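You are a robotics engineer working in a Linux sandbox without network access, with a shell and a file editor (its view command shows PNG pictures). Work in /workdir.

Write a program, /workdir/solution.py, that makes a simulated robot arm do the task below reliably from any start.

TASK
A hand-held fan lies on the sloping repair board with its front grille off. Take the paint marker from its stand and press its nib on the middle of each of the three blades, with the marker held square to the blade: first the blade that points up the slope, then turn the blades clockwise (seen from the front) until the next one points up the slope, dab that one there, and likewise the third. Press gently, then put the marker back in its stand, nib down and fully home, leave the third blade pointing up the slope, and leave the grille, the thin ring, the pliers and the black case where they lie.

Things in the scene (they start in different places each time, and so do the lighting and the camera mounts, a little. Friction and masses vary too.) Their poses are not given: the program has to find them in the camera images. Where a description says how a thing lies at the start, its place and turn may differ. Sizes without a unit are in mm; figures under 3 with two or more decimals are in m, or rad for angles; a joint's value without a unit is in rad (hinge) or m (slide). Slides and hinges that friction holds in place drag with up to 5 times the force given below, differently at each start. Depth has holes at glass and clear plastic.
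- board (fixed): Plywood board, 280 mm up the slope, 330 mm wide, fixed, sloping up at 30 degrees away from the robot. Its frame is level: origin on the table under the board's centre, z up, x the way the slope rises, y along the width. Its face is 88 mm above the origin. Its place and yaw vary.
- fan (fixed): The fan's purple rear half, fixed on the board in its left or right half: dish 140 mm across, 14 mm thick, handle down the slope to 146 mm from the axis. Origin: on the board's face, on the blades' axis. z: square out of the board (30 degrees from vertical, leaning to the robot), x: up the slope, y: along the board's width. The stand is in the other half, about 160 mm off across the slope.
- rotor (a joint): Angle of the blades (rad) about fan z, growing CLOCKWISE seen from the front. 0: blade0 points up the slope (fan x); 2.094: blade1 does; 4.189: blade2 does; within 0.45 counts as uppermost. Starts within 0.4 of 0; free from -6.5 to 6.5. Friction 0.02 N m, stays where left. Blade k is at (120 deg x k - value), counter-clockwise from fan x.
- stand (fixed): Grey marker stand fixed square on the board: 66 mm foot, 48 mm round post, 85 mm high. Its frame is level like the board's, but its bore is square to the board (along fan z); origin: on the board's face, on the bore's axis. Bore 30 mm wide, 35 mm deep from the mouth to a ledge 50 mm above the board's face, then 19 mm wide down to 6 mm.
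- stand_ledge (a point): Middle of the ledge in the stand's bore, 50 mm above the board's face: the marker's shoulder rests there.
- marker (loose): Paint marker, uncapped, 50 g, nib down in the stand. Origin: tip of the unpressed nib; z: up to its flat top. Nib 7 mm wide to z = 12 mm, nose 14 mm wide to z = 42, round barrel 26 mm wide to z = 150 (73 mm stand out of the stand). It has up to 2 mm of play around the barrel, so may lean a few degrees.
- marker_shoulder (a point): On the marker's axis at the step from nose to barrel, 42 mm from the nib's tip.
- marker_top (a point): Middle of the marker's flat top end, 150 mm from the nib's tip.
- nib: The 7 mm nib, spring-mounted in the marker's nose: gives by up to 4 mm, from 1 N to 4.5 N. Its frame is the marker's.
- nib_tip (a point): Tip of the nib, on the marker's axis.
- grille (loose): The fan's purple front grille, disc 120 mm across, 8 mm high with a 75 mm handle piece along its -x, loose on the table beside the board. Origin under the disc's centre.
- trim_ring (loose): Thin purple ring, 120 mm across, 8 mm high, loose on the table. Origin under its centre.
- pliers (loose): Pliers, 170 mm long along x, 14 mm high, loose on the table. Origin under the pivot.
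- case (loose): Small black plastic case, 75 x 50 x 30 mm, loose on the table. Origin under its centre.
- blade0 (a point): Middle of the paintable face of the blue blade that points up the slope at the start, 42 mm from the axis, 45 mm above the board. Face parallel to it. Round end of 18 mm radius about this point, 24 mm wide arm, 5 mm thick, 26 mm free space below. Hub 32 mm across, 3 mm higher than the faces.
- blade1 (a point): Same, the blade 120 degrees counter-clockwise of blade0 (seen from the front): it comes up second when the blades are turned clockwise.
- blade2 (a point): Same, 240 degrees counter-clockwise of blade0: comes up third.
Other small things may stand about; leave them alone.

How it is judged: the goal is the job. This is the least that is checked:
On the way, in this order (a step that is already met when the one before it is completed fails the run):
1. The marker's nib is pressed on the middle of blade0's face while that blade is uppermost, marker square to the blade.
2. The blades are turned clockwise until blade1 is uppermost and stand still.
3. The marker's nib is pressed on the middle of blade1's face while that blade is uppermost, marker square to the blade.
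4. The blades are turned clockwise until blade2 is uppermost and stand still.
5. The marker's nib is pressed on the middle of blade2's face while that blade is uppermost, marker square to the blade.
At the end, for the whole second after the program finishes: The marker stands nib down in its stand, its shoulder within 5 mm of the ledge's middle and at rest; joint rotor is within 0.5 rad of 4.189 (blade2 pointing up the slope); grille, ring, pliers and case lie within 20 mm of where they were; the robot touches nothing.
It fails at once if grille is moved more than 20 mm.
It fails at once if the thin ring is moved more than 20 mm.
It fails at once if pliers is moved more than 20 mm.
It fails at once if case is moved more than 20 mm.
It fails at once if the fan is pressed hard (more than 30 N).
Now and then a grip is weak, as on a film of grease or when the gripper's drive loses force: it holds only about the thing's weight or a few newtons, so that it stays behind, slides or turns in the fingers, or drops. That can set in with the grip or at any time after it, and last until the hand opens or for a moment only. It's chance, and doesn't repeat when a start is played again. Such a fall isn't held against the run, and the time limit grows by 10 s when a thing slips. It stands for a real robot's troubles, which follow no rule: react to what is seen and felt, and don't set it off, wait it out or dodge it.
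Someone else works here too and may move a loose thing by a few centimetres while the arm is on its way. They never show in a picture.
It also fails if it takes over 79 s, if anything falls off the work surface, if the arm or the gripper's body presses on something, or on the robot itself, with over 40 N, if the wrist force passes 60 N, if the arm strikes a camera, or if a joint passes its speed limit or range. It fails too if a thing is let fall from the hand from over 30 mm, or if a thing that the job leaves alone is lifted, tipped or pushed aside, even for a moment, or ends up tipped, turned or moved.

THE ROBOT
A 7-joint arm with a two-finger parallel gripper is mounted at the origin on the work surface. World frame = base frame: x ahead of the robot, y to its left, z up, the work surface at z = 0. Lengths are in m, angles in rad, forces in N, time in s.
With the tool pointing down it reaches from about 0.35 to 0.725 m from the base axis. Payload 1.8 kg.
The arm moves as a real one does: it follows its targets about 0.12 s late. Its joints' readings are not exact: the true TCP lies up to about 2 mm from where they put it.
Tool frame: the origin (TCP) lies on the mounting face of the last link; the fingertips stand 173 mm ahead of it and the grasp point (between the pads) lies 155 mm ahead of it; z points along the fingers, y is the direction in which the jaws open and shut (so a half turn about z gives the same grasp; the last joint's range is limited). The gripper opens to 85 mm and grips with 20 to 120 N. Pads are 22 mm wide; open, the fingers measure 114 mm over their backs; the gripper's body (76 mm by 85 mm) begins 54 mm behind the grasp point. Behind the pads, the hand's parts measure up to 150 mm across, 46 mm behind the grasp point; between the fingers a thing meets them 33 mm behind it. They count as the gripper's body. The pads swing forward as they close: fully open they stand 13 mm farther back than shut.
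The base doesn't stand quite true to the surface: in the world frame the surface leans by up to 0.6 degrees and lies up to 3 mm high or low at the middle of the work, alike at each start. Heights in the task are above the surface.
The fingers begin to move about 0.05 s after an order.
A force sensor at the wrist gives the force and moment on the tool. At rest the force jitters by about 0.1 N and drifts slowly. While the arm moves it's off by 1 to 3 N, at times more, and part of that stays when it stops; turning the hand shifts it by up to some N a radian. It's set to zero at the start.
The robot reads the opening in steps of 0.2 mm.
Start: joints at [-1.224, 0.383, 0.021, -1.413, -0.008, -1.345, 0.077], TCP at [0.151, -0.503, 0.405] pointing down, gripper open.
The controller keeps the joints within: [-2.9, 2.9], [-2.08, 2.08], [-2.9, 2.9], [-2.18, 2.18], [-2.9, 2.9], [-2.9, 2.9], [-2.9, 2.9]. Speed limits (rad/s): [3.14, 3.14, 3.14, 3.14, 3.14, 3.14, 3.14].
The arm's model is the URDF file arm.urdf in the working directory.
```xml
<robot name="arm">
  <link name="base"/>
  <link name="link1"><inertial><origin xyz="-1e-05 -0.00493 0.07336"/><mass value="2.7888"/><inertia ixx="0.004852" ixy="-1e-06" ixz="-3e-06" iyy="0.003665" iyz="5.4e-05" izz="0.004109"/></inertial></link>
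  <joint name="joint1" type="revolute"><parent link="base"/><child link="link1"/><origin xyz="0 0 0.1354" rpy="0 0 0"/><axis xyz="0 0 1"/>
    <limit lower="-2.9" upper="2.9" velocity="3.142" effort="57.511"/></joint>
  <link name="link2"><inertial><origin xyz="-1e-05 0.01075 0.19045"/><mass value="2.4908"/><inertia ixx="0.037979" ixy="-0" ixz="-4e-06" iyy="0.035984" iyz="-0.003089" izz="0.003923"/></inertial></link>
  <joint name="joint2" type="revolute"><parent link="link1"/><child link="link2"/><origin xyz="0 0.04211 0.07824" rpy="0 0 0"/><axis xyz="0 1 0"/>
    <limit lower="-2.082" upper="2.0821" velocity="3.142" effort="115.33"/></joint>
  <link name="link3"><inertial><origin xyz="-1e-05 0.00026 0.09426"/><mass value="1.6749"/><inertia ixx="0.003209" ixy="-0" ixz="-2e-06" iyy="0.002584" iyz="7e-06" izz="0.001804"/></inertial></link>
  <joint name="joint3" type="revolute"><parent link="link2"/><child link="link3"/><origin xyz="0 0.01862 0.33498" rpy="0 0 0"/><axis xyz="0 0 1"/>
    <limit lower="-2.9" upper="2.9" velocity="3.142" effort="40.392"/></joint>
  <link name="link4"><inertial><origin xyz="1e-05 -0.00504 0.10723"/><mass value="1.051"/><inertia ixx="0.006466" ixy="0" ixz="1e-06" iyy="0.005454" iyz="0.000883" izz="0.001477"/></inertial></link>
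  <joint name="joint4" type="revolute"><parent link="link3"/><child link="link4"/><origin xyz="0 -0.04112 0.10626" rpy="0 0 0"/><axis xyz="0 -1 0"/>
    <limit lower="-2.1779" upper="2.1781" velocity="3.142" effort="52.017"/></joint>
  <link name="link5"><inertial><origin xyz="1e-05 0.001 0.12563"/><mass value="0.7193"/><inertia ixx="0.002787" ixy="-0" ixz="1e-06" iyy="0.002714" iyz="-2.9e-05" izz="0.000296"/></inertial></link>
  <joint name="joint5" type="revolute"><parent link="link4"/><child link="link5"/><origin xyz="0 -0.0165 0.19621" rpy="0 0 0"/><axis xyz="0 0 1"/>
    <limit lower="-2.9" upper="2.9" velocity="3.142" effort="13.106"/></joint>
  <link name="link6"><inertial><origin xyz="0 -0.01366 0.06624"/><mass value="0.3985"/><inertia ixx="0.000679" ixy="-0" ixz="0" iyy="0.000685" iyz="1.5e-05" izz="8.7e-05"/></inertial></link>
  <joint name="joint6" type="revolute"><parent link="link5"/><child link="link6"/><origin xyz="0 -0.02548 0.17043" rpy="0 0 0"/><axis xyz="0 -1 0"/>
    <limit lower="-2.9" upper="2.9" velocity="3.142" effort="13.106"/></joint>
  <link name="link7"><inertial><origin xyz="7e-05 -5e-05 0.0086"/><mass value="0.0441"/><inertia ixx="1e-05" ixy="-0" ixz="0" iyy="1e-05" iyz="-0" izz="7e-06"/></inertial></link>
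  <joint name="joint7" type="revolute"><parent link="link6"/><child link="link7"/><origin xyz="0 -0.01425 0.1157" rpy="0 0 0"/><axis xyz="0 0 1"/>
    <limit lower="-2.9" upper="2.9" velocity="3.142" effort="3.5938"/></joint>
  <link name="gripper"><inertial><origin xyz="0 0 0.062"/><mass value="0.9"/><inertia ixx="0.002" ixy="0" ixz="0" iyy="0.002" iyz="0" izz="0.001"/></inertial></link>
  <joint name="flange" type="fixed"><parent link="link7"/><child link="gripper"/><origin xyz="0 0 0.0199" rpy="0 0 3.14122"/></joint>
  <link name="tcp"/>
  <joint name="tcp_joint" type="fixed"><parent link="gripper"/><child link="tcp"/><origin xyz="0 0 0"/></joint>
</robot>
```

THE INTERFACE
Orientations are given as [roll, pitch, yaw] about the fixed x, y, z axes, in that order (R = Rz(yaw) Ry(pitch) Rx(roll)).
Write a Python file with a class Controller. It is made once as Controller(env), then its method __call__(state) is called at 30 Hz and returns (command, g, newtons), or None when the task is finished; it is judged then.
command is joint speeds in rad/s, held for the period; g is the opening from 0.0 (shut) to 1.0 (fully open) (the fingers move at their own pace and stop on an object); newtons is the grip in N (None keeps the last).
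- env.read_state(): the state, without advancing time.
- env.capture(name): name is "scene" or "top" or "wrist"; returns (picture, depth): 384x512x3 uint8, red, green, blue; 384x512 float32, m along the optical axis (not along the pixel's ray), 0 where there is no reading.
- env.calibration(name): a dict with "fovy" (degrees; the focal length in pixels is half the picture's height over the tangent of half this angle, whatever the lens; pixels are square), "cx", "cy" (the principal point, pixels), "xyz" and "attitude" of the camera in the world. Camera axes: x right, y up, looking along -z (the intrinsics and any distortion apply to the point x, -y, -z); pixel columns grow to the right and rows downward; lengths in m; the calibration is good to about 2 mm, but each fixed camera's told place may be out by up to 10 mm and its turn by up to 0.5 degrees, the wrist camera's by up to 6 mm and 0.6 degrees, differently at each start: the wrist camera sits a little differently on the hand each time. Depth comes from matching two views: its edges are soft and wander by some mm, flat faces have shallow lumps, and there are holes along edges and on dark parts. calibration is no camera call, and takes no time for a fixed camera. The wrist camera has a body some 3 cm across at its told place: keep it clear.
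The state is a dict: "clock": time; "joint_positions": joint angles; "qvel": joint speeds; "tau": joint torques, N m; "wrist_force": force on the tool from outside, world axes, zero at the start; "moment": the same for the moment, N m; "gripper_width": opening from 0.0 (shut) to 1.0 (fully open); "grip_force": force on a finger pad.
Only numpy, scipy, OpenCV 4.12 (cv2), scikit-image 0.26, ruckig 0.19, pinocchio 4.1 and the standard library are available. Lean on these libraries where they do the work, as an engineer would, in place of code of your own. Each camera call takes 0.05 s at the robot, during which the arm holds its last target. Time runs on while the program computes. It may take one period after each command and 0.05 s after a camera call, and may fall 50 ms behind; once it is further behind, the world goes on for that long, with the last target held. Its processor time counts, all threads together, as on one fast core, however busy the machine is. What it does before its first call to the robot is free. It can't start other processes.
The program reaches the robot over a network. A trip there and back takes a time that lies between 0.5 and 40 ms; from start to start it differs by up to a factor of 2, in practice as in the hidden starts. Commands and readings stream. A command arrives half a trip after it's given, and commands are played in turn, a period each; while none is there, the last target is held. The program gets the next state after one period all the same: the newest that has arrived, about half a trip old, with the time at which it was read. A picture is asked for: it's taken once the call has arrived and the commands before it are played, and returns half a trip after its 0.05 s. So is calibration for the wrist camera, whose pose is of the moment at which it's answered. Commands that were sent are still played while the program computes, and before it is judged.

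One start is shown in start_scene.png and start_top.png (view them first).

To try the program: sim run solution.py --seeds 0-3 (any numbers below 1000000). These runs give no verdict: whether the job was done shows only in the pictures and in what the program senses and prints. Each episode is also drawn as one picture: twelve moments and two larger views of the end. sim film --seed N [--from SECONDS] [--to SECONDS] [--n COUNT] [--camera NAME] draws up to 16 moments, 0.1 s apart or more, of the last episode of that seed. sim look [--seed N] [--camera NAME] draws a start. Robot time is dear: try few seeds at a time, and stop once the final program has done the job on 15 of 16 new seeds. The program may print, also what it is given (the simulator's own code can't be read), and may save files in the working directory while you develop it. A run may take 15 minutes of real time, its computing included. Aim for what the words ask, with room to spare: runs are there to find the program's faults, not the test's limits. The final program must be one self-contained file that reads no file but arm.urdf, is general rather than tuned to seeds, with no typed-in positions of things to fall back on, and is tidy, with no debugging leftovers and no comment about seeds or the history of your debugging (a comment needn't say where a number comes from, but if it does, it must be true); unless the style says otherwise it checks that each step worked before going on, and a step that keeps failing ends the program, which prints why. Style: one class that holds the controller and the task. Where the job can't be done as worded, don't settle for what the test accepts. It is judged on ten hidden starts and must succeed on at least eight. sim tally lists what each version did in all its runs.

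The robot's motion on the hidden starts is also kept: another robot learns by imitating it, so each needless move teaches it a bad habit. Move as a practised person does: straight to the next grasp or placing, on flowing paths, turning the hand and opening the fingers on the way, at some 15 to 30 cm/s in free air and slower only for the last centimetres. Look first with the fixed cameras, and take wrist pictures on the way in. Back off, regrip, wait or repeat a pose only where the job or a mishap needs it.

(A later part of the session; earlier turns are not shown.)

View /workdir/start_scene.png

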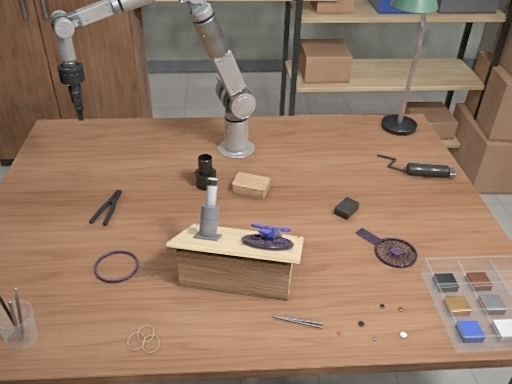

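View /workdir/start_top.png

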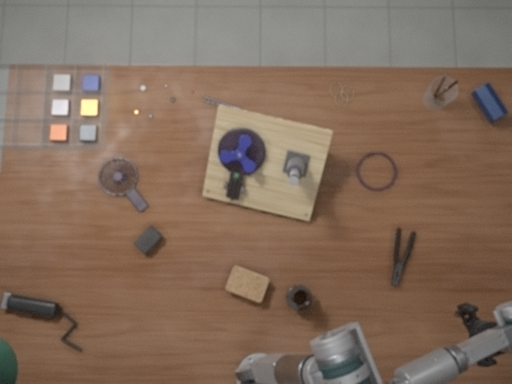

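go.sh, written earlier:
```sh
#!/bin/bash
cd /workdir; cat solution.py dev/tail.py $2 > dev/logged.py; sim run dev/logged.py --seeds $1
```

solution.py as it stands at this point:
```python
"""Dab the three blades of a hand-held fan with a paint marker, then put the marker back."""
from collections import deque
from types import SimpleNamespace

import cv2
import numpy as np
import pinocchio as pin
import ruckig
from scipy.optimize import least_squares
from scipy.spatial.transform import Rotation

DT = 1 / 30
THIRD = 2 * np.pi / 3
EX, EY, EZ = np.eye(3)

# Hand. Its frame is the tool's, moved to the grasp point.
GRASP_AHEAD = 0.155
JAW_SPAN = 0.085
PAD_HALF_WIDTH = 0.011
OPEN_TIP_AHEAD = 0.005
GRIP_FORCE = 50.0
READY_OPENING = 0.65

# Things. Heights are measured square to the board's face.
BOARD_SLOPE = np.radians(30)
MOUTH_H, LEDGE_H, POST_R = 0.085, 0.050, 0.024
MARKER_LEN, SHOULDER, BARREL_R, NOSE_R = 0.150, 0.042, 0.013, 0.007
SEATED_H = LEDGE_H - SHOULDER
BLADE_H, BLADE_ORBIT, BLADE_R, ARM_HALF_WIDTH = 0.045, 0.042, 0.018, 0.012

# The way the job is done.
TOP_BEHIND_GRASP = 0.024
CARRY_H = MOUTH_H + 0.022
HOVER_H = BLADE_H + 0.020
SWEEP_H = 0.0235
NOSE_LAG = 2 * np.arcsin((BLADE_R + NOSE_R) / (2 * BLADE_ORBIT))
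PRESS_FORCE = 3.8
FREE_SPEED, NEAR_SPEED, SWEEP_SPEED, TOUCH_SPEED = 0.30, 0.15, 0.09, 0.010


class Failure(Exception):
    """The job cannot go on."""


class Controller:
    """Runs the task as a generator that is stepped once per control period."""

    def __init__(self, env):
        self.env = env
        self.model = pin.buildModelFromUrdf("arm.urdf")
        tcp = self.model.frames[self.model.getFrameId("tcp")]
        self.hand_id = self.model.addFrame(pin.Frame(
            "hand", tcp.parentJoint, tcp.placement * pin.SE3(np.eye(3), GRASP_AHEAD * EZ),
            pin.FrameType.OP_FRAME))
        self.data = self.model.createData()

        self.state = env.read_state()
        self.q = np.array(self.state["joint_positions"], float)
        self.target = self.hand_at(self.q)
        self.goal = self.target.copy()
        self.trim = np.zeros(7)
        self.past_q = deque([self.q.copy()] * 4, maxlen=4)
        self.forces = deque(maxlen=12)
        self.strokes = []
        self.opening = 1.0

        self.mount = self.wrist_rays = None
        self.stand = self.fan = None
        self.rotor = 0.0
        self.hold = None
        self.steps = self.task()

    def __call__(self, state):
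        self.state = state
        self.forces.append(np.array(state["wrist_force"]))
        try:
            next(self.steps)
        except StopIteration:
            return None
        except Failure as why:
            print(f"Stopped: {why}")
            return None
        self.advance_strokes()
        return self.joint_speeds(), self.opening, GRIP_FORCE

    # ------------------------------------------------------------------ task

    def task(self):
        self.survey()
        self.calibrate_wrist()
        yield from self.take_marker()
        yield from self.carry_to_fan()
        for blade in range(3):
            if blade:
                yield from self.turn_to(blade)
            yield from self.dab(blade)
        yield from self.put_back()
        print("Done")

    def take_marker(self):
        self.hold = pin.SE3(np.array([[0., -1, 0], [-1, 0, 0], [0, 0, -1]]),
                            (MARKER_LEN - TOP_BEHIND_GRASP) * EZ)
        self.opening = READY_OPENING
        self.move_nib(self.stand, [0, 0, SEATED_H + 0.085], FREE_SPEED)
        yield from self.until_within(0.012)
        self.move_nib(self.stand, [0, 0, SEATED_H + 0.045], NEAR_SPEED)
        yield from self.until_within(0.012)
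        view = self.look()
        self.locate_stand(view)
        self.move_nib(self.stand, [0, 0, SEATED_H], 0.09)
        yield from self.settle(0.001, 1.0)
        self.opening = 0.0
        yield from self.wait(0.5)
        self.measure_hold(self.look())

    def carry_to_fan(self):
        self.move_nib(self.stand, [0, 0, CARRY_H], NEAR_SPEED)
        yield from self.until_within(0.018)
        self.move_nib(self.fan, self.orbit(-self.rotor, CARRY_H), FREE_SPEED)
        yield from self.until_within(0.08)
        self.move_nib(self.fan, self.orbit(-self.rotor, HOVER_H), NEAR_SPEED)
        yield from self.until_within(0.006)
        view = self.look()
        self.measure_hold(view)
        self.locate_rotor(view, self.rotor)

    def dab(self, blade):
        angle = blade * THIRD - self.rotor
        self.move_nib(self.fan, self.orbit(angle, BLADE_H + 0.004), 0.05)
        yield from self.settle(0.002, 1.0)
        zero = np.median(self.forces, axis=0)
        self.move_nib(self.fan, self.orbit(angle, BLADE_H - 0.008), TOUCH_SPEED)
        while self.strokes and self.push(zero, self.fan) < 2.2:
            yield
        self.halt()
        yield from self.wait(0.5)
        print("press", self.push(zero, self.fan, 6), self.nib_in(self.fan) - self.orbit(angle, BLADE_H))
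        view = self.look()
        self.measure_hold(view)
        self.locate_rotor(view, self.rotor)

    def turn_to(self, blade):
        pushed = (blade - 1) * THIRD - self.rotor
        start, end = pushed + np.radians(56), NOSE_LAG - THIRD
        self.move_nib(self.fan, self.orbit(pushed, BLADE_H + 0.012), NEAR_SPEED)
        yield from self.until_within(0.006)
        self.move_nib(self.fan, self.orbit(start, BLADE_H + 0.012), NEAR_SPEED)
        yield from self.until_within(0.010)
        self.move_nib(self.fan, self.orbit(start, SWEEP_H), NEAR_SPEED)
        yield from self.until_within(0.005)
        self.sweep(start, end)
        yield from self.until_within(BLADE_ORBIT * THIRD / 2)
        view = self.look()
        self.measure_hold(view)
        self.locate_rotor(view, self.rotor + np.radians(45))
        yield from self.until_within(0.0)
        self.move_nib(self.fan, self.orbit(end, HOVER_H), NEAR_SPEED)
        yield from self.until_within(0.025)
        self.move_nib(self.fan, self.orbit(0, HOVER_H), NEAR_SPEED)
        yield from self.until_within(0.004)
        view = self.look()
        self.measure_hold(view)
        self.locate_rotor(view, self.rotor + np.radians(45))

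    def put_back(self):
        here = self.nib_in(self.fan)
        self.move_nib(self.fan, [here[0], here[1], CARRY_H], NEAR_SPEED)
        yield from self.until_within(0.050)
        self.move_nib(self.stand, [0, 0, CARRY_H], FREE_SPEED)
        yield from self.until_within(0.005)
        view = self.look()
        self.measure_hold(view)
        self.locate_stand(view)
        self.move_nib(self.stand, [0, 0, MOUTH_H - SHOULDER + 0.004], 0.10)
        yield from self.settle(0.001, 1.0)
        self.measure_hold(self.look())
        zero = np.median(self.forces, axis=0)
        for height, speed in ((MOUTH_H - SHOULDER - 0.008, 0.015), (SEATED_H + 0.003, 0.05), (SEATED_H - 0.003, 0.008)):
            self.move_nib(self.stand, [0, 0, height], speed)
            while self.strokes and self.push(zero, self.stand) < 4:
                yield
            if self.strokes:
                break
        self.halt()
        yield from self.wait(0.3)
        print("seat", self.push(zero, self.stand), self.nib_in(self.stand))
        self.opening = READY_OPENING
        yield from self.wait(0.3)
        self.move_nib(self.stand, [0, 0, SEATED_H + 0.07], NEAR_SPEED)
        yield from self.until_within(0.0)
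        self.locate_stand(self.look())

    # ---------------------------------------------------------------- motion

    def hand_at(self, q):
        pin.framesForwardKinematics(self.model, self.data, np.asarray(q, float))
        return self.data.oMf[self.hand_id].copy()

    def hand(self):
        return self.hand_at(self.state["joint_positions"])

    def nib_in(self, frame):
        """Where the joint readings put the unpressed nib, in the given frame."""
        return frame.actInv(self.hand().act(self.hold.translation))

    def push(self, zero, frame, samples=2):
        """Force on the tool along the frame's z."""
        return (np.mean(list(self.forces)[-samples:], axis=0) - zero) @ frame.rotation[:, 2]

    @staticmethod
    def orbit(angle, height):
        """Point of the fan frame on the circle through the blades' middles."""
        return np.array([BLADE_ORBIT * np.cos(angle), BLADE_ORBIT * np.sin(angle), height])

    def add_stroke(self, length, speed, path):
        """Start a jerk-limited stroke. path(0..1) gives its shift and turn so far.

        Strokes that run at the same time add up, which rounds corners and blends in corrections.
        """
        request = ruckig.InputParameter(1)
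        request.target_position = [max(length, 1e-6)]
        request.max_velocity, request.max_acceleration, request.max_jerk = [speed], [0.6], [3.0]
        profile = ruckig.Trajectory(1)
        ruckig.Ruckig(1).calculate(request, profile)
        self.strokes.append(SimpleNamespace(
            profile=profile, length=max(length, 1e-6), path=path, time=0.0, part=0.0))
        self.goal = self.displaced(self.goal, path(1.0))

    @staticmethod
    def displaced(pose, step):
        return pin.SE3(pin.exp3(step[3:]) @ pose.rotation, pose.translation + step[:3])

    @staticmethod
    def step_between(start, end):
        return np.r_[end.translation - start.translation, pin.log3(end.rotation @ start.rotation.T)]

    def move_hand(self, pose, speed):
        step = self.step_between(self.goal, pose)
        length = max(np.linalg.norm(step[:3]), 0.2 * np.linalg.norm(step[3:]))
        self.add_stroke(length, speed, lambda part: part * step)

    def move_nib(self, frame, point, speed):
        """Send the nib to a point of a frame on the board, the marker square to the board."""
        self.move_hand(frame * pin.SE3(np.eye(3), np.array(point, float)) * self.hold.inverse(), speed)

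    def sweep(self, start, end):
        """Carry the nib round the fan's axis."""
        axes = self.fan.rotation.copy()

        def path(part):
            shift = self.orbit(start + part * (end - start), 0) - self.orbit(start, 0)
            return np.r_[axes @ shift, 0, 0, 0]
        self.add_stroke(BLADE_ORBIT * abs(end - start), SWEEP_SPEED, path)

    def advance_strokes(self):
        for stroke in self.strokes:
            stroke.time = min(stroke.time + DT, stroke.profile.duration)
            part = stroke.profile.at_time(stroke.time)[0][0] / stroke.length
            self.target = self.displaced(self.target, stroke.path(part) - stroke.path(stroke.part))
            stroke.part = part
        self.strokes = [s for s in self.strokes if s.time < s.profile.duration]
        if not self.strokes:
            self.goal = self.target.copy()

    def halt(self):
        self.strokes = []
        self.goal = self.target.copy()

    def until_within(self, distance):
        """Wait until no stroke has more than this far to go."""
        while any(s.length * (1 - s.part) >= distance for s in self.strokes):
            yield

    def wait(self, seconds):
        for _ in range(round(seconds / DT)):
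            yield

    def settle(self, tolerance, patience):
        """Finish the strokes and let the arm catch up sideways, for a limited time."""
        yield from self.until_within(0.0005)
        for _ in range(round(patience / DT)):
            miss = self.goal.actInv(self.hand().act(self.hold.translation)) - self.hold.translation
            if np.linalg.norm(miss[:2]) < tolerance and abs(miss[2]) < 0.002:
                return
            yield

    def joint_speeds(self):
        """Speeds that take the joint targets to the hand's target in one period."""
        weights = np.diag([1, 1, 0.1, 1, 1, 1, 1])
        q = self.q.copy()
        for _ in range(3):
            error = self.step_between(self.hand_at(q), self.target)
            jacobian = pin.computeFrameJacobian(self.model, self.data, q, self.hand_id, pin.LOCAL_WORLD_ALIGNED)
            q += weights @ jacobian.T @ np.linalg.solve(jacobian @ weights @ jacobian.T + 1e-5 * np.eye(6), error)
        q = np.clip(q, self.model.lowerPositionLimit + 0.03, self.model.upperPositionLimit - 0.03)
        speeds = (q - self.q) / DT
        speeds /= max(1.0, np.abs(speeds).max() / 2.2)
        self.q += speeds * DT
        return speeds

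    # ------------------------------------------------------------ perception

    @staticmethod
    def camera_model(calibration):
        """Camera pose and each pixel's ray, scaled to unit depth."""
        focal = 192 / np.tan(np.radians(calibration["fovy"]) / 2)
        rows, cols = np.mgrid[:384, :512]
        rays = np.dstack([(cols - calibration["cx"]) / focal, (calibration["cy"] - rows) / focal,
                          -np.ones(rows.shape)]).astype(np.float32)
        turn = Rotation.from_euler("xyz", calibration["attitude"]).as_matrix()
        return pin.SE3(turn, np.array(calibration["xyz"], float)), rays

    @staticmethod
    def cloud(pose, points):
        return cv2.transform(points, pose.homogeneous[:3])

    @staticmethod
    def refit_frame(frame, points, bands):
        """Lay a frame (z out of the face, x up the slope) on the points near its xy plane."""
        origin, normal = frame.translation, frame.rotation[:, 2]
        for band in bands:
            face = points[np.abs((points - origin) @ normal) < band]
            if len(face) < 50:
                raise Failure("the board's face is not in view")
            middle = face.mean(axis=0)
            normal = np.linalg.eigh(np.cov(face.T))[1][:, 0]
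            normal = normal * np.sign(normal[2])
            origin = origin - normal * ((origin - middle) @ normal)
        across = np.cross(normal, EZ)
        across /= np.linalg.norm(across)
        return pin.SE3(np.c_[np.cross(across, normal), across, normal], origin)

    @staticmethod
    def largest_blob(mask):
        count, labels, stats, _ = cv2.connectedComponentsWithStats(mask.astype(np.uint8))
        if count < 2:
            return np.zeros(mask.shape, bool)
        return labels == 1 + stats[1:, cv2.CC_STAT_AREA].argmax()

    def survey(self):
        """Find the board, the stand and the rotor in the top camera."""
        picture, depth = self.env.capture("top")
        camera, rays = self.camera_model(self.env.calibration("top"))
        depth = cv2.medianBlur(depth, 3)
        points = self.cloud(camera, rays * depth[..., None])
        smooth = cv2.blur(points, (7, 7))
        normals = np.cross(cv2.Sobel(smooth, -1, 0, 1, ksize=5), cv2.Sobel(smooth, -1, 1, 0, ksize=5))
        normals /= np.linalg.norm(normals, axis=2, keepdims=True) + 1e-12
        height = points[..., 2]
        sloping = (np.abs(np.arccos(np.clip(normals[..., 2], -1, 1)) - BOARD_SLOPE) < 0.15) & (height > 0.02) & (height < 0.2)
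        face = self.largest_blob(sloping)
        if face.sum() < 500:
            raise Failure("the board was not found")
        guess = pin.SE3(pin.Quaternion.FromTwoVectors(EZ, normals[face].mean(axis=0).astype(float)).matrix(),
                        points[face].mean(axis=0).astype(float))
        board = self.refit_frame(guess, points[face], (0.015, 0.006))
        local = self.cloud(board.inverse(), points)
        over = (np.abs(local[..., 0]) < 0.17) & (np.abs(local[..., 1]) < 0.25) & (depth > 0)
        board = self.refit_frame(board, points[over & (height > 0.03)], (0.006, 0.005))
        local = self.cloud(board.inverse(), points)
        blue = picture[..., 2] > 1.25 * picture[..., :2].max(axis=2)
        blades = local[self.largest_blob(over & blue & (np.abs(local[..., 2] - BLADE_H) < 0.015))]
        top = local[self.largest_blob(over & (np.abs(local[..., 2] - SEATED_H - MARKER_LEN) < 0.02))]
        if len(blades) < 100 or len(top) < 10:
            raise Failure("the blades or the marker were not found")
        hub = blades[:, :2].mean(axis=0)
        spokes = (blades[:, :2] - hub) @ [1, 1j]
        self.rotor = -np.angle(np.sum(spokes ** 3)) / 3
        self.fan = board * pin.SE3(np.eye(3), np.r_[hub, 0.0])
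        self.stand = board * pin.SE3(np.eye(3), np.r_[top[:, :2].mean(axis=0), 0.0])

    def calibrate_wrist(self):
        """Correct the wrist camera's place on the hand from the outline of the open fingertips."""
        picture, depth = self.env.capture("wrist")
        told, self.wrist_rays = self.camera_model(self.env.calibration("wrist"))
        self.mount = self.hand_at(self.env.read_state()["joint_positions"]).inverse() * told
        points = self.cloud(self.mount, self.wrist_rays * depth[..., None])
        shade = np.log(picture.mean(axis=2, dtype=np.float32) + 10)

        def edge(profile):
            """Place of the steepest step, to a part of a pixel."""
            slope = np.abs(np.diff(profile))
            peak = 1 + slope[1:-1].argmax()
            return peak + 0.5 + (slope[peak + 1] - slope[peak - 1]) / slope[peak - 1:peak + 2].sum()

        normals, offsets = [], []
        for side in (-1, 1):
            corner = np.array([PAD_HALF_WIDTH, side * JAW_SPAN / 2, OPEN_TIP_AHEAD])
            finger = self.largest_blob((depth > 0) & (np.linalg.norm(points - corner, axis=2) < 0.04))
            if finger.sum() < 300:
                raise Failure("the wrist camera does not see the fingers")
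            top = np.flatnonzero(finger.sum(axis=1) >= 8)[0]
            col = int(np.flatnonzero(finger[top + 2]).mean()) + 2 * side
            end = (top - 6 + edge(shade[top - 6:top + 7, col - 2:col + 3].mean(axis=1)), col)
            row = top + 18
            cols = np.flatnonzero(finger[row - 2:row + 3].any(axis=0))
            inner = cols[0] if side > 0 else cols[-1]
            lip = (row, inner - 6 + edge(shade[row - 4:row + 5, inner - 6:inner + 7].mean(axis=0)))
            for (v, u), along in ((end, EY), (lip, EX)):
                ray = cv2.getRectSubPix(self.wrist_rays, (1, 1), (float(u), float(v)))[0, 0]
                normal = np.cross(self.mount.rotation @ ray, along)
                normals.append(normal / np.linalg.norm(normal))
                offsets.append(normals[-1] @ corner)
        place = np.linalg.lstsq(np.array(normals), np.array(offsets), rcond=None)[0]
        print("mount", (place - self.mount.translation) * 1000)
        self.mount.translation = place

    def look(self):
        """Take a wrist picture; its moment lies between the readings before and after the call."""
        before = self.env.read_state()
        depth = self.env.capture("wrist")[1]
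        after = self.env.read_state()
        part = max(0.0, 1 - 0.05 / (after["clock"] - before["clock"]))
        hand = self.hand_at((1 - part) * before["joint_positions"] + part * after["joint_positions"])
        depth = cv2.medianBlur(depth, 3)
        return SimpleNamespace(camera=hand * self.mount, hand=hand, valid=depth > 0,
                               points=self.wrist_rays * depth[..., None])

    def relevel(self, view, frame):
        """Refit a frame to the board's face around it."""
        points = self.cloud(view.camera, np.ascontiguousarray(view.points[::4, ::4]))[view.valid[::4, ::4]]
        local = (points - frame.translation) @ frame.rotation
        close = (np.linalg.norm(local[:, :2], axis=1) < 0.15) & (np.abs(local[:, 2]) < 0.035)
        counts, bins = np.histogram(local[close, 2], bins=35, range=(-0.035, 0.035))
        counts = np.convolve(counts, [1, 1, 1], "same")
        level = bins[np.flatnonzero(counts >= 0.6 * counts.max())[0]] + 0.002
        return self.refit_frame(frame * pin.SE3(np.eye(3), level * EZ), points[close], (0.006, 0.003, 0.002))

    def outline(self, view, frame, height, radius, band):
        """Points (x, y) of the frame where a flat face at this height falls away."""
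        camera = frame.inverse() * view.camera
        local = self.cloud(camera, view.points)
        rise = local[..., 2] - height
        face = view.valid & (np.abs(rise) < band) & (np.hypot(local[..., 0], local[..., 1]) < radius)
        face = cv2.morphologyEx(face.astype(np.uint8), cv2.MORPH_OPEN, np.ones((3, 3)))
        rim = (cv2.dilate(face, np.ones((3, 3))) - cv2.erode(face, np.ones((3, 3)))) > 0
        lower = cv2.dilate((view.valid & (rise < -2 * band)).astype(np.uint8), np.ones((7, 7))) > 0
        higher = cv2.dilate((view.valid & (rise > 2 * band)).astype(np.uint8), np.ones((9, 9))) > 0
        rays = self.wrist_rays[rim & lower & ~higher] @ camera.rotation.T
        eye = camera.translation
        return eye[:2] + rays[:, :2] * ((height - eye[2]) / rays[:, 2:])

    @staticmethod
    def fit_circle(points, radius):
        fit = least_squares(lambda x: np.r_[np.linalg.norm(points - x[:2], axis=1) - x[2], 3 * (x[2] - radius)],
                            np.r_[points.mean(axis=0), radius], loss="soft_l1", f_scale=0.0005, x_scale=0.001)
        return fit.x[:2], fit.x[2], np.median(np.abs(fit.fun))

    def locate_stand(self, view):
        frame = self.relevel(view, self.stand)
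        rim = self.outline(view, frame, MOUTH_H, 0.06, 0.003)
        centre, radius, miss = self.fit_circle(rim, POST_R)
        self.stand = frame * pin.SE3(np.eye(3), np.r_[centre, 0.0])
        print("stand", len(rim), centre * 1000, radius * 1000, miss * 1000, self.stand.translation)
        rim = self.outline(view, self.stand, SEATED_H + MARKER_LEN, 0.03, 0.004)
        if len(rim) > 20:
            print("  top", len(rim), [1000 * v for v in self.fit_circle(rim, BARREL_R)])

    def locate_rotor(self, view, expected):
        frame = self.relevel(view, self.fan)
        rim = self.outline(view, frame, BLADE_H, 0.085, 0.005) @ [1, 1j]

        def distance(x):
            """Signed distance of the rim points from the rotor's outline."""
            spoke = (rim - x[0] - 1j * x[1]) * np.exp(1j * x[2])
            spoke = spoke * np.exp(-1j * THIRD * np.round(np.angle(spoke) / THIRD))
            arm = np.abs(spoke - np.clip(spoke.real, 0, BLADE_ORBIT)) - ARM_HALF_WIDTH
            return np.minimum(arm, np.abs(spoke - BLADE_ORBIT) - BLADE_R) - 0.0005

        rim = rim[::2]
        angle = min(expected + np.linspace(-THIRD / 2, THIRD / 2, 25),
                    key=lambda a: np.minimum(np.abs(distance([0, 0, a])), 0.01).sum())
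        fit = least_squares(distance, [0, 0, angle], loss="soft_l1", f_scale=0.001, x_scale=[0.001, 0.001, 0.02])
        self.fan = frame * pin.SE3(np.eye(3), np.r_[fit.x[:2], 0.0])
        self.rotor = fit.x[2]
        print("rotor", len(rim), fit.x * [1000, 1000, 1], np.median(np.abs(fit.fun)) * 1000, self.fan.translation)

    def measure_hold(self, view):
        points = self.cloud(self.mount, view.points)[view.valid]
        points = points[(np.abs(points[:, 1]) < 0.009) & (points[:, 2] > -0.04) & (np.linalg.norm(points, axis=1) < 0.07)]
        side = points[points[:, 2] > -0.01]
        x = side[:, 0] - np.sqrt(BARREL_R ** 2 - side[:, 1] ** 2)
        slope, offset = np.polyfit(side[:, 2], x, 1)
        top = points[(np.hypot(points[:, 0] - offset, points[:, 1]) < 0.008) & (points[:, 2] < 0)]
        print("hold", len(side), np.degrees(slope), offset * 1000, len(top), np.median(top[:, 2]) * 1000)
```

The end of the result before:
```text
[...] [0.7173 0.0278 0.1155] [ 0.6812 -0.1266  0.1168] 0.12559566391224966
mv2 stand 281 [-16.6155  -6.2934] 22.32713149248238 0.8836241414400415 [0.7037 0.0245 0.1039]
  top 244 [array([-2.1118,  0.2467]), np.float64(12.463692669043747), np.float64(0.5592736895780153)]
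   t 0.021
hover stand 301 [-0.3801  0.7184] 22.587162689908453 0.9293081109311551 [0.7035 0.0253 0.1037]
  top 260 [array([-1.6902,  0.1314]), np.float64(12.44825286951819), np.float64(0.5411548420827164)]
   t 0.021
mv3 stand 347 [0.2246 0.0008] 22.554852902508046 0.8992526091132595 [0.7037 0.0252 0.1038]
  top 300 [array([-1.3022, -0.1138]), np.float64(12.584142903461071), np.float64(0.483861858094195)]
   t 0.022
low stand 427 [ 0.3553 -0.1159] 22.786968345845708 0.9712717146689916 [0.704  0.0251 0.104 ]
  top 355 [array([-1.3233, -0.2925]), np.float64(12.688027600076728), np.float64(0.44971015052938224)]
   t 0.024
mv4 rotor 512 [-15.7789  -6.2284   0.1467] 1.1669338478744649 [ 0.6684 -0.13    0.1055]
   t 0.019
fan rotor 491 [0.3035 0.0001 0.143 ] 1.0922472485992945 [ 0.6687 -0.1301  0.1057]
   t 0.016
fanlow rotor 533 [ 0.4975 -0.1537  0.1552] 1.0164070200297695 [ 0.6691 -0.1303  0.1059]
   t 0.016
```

```bash
cd /workdir; cat > dev/off1.py <<'E'
import sys,glob,pickle,time;sys.path.insert(0,'.')
import numpy as np;np.set_printoptions(precision=4,suppress=True,linewidth=160)
from solution import *
class Env:
    def __init__(s,d):s.d=d
    def read_state(s):return s.d['state']
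    def capture(s,n):return s.d[n]
    def calibration(s,n):return s.d[n+'_cal']
def rect(c,v,im,frame,h,half=.04,N=400):
    g=(np.mgrid[:N,:N]-N/2)/N*2*half
    P=np.dstack([g[1],-g[0],np.full((N,N),h)]).astype(np.float32)
    Q=c.cloud(v.camera.inverse()*frame,P);f=192/np.tan(np.radians(63.51579672527924)/2)
    return cv2.remap(im,(254.5704+f*Q[...,0]/-Q[...,2]).astype(np.float32),(187.8217-f*Q[...,1]/-Q[...,2]).astype(np.float32),cv2.INTER_CUBIC)[...,::-1].copy()
def dots(im,pts,half=.04,N=400,col=(0,0,255)):
    for x,y in pts: cv2.circle(im,(int(round(x/half*N/2+N/2)),int(round(-y/half*N/2+N/2))),1,col,-1)
if __name__=='__main__':
 rows=[]
 for fn in sorted(glob.glob('data/p1*')):
    log,pics=pickle.load(open(fn,'rb'));r=[]
    e=Env(dict(state=pics[1]['a'],top=(pics[0]['im'],pics[0]['dep']),top_cal=pics[0]['cal'],wrist=(pics[1]['im'],pics[1]['dep']),wrist_cal=pics[1]['cal']))
    c=Controller(e);c.survey();c.calibrate_wrist()
    for p in pics[4:]:
        it=iter([p['a'],p['b']]);e.read_state=lambda:next(it);e.d['wrist']=(p['im'],p['dep'])
        v=c.look()
        if p['tag'] in('hover','low'):
            c.locate_stand(v);im=rect(c,v,p['im'],c.stand,.085);dots(im,c.outline(v,c.stand,.085,.06,.003));cv2.circle(im,(200,200),120,(0,255,0));cv2.circle(im,(200,200),75,(0,255,0));r.append(im)
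        if p['tag'] in('fan','fanlow'):
            c.locate_rotor(v,c.rotor);im=rect(c,v,p['im'],c.fan,.045,.07);dots(im,c.outline(v,c.fan,.045,.085,.005),.07)
            for k in range(3):
                o=c.orbit(k*THIRD-c.rotor,0);cv2.circle(im,(int(200+o[0]/.07*200),int(200-o[1]/.07*200)),51,(0,255,0))
            r.append(im)
    rows.append(np.hstack(r))
 cv2.imwrite('pics/m.png',np.vstack(rows))
E
python3 dev/off1.py >/dev/null
```

View /workdir/pics/m.png

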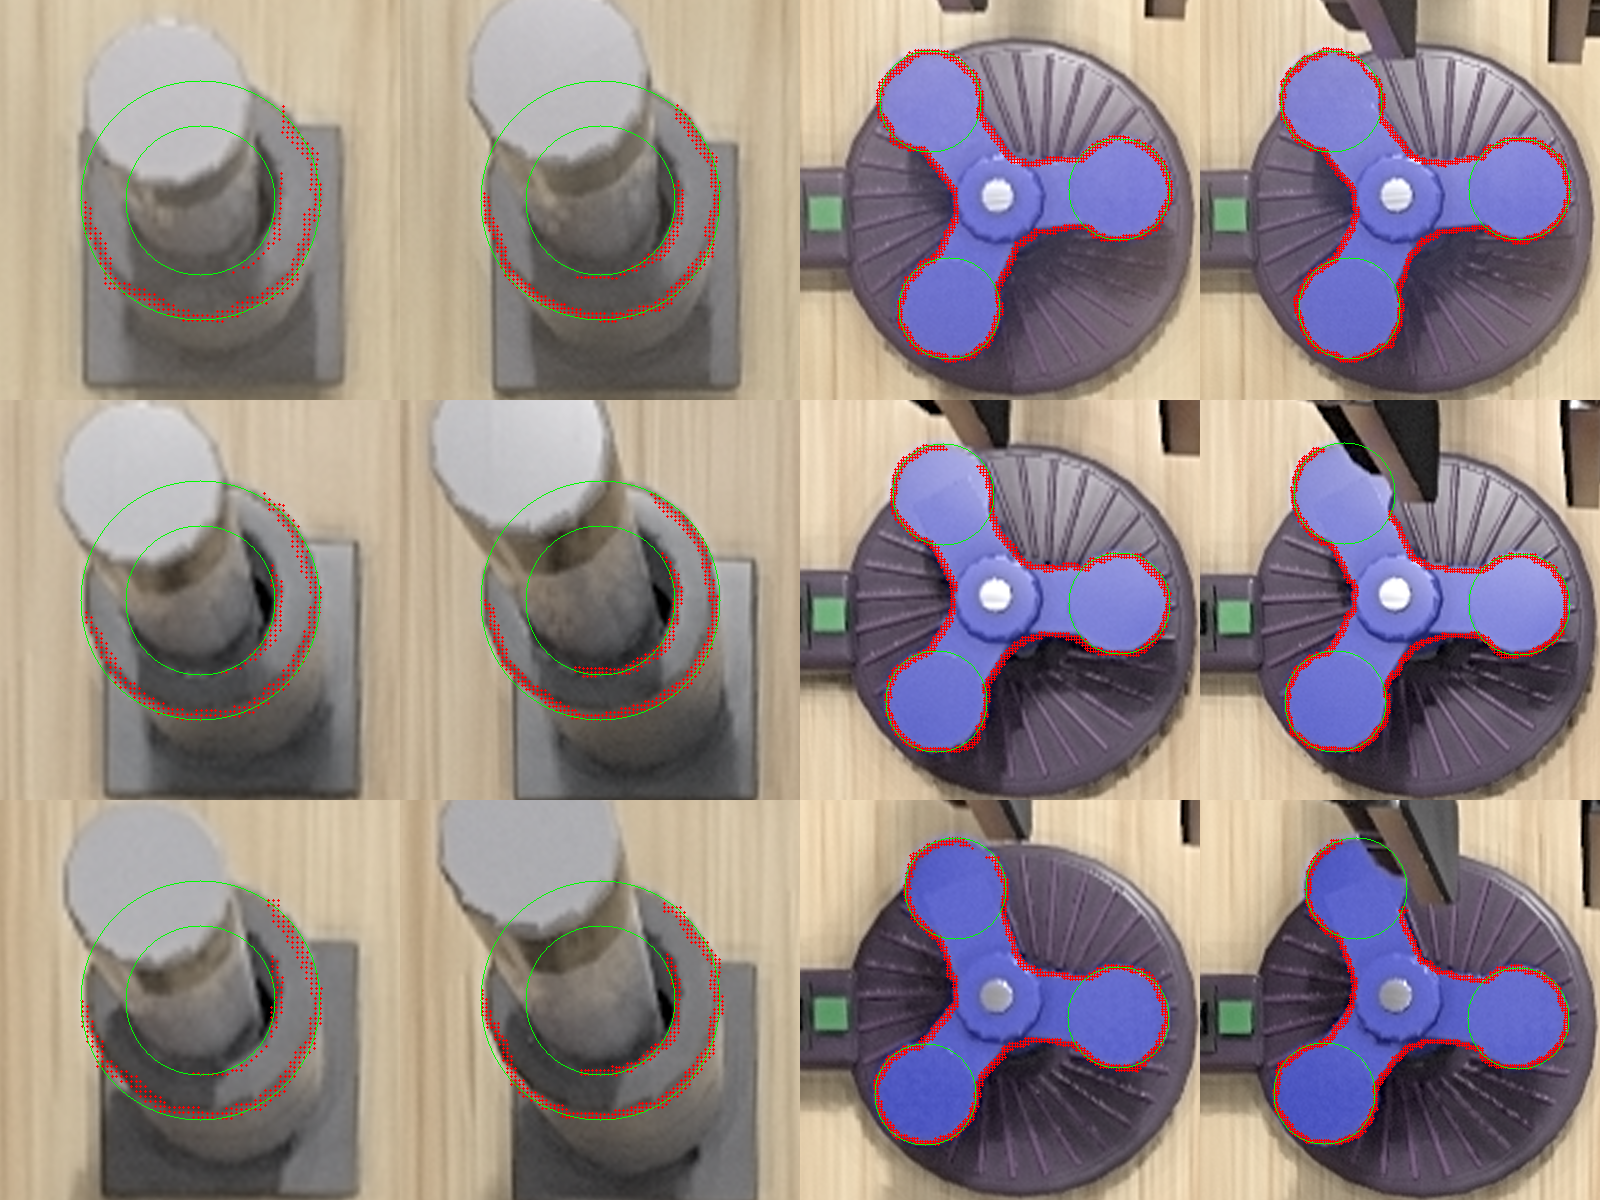

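```bash
cd /workdir; python3 - <<'E'
s=open('solution.py').read()
s=s.replace('''        centre, radius, miss = self.fit_circle(rim, POST_R)
''','''        centre, radius, miss = self.fit_circle(rim, POST_R)
        fit = least_squares(lambda x: np.abs(np.linalg.norm(rim - x[:2], axis=1) - .0195) - .0045 - x[2],
                            np.r_[centre, 0], loss="soft_l1", f_scale=0.0005, x_scale=0.001)
        centre, radius, miss = fit.x[:2], fit.x[2], np.median(np.abs(fit.fun))
''')
open('solution.py','w').write(s)
E
dev/go.sh 0
```

```text
seed 0: stopped at 3.93 s: the force at the wrist passed 60 N (3.93 s)
  peaks (forces smoothed over 0.04 s; joint_speed as a share of its limit): {'wrist_N': 60.0, 'joint_speed': 0.47}
  printed:
      0.00 mount [ 5.4518 -1.8765  3.6121]
      3.30 stand 412 [-9.9514 -6.3508] -0.719 0.560 [0.6109 0.0522 0.1044]
      3.30   top 347 [array([-1.7736, -0.5575]), np.float64(12.741672580604972), np.float64(0.46179234062703606)]
seed 0 drawn, picture: /workdir/pics/film_10_0.png
1 run
```

```bash
cd /workdir; sim film --seed 0 --from 2.8 --to 3.95 --n 8 --camera wrist
```

```text
picture: /workdir/pics/part_0_0.png
```

View /workdir/pics/part_0_0.png

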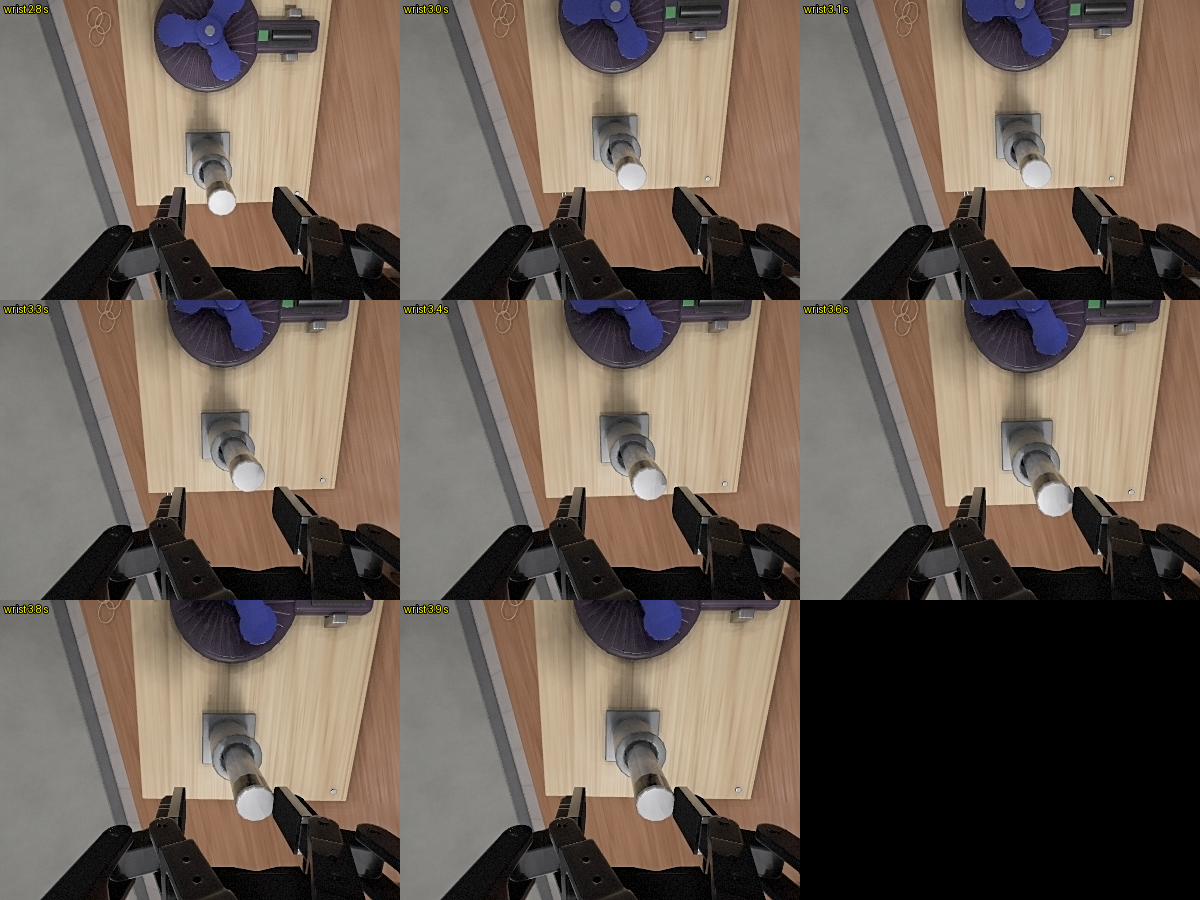

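```bash
cd /workdir; python3 - <<'E'
s=open('solution.py').read()
s=s.replace('''        self.move_nib(self.stand, [0, 0, SEATED_H + 0.085], FREE_SPEED)
        yield from self.until_within(0.012)
        self.move_nib(self.stand, [0, 0, SEATED_H + 0.045], NEAR_SPEED)
        yield from self.until_within(0.012)
        view = self.look()
        self.locate_stand(view)
        self.move_nib(self.stand, [0, 0, SEATED_H], 0.09)
        yield from self.settle(0.001, 1.0)
''','''        self.move_nib(self.stand, [0, 0, SEATED_H + 0.095], FREE_SPEED)
        yield from self.until_within(0.008)
        self.locate_stand(self.look())
        self.move_nib(self.stand, [0, 0, SEATED_H + 0.095], NEAR_SPEED)
        self.move_nib(self.stand, [0, 0, SEATED_H], 0.11)
        yield from self.settle(0.001, 1.0)
        self.locate_stand(self.look())
''')
s=s.replace('''        self.q = np.array(self.state["joint_positions"], float)
''','''        self.q = np.array(START_JOINTS)
''').replace('''        self.trim = np.zeros(7)
        self.past_q = deque([self.q.copy()] * 4, maxlen=4)
''','')
s=s.replace('''# Hand. Its''','''START_JOINTS = [-1.224, 0.383, 0.021, -1.413, -0.008, -1.345, 0.077]

# Hand. Its''')
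s=s.replace('''        try:
            next(self.steps)
''','''        try:
            if np.linalg.norm(state["wrist_force"]) > 25:
                raise Failure("collision")
            next(self.steps)
''')
open('solution.py','w').write(s)
E
dev/go.sh 0
```

```text
seed 0: ran (25.88 s)
  peaks (forces smoothed over 0.04 s; joint_speed as a share of its limit): {'wrist_N': 13.67, 'joint_speed': 0.46}
  printed:
      0.00 mount [ 5.4518 -1.8765  3.6121]
      2.87 stand 342 [-10.1465  -6.4196] -0.813 0.568 [0.6106 0.0522 0.1044]
      2.87   top 284 [array([-1.6185, -0.508 ]), np.float64(12.655726226795824), np.float64(0.4957094970901854)]
      4.18 stand 590 [-0.3191 -0.3963] -0.466 0.503 [0.6103 0.0519 0.1042]
      4.18   top 435 [array([-1.7455, -0.9974]), np.float64(13.114246222756467), np.float64(0.44787281931741446)]
      4.74 hold 2727 7.100 -1.696 1218 -23.900
      6.79 hold 2170 0.140 -0.787 1214 -21.719
      6.79 rotor 441 [-5.9655 -4.4572  0.0288] 1.089 [ 0.5694 -0.101   0.1057]
      8.54 press 3.758 [ 0.     -0.0016 -0.0005]
      8.54 hold 2107 0.218 -0.725 1211 -21.807
      8.54 rotor 435 [ 0.0195 -0.1116  0.0277] 0.807 [ 0.5694 -0.1011  0.1057]
     10.69 hold 2133 -0.055 -0.920 1218 -21.748
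     10.69 rotor 418 [-0.6303 -0.1301  0.6356] 0.733 [ 0.5688 -0.1011  0.1054]
     12.44 hold 2167 0.528 -1.182 1202 -21.808
     12.44 rotor 392 [0.211  0.375  2.0585] 1.004 [ 0.5691 -0.1008  0.1056]
     14.22 press 3.688 [-0.0001  0.0016 -0.0008]
     14.22 hold 2163 0.512 -1.147 1212 -21.756
     14.22 rotor 466 [ 0.2133 -0.2747  2.0621] 0.902 [ 0.5692 -0.1011  0.1056]
     16.41 hold 2147 0.289 -1.105 1222 -21.733
     16.41 rotor 416 [-0.6382 -0.0762  2.7655] 0.860 [ 0.5686 -0.101   0.1053]
     18.16 hold 2159 0.054 -0.901 1221 -21.795
     18.16 rotor 390 [0.6408 0.204  4.1549] 0.928 [ 0.5692 -0.101   0.1057]
     19.94 press 3.639 [-0.     -0.0001 -0.0008]
     19.94 hold 2182 0.562 -1.087 1206 -21.801
     19.94 rotor 454 [ 0.0734 -0.2382  4.1537] 0.883 [ 0.5692 -0.1012  0.1057]
     21.36 hold 2155 0.256 -0.944 1214 -21.779
     21.36 stand 422 [0.2794 0.527 ] -0.834 0.692 [0.6107 0.0523 0.1044]
     21.36   top 50 [array([-1.9199, -6.3888]), np.float64(13.009198959245861), np.float64(0.3652279536600061)]
     22.74 hold 2124 0.195 -0.827 1205 -21.777
     23.49 seat 13.992 [-0.0008  0.0053  0.0448]
     24.52 stand 456 [-0.1461 -0.5118] -0.672 0.506 [0.6103 0.0519 0.1044]
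     24.52   top 107 [array([-12.3106,   0.2419]), np.float64(12.973910926455053), np.float64(0.30905273395930977)]
     24.52 Done
    /workdir/data/r_1799217442587846069.pkl
seed 0 drawn, picture: /workdir/pics/film_11_0.png
1 run
```

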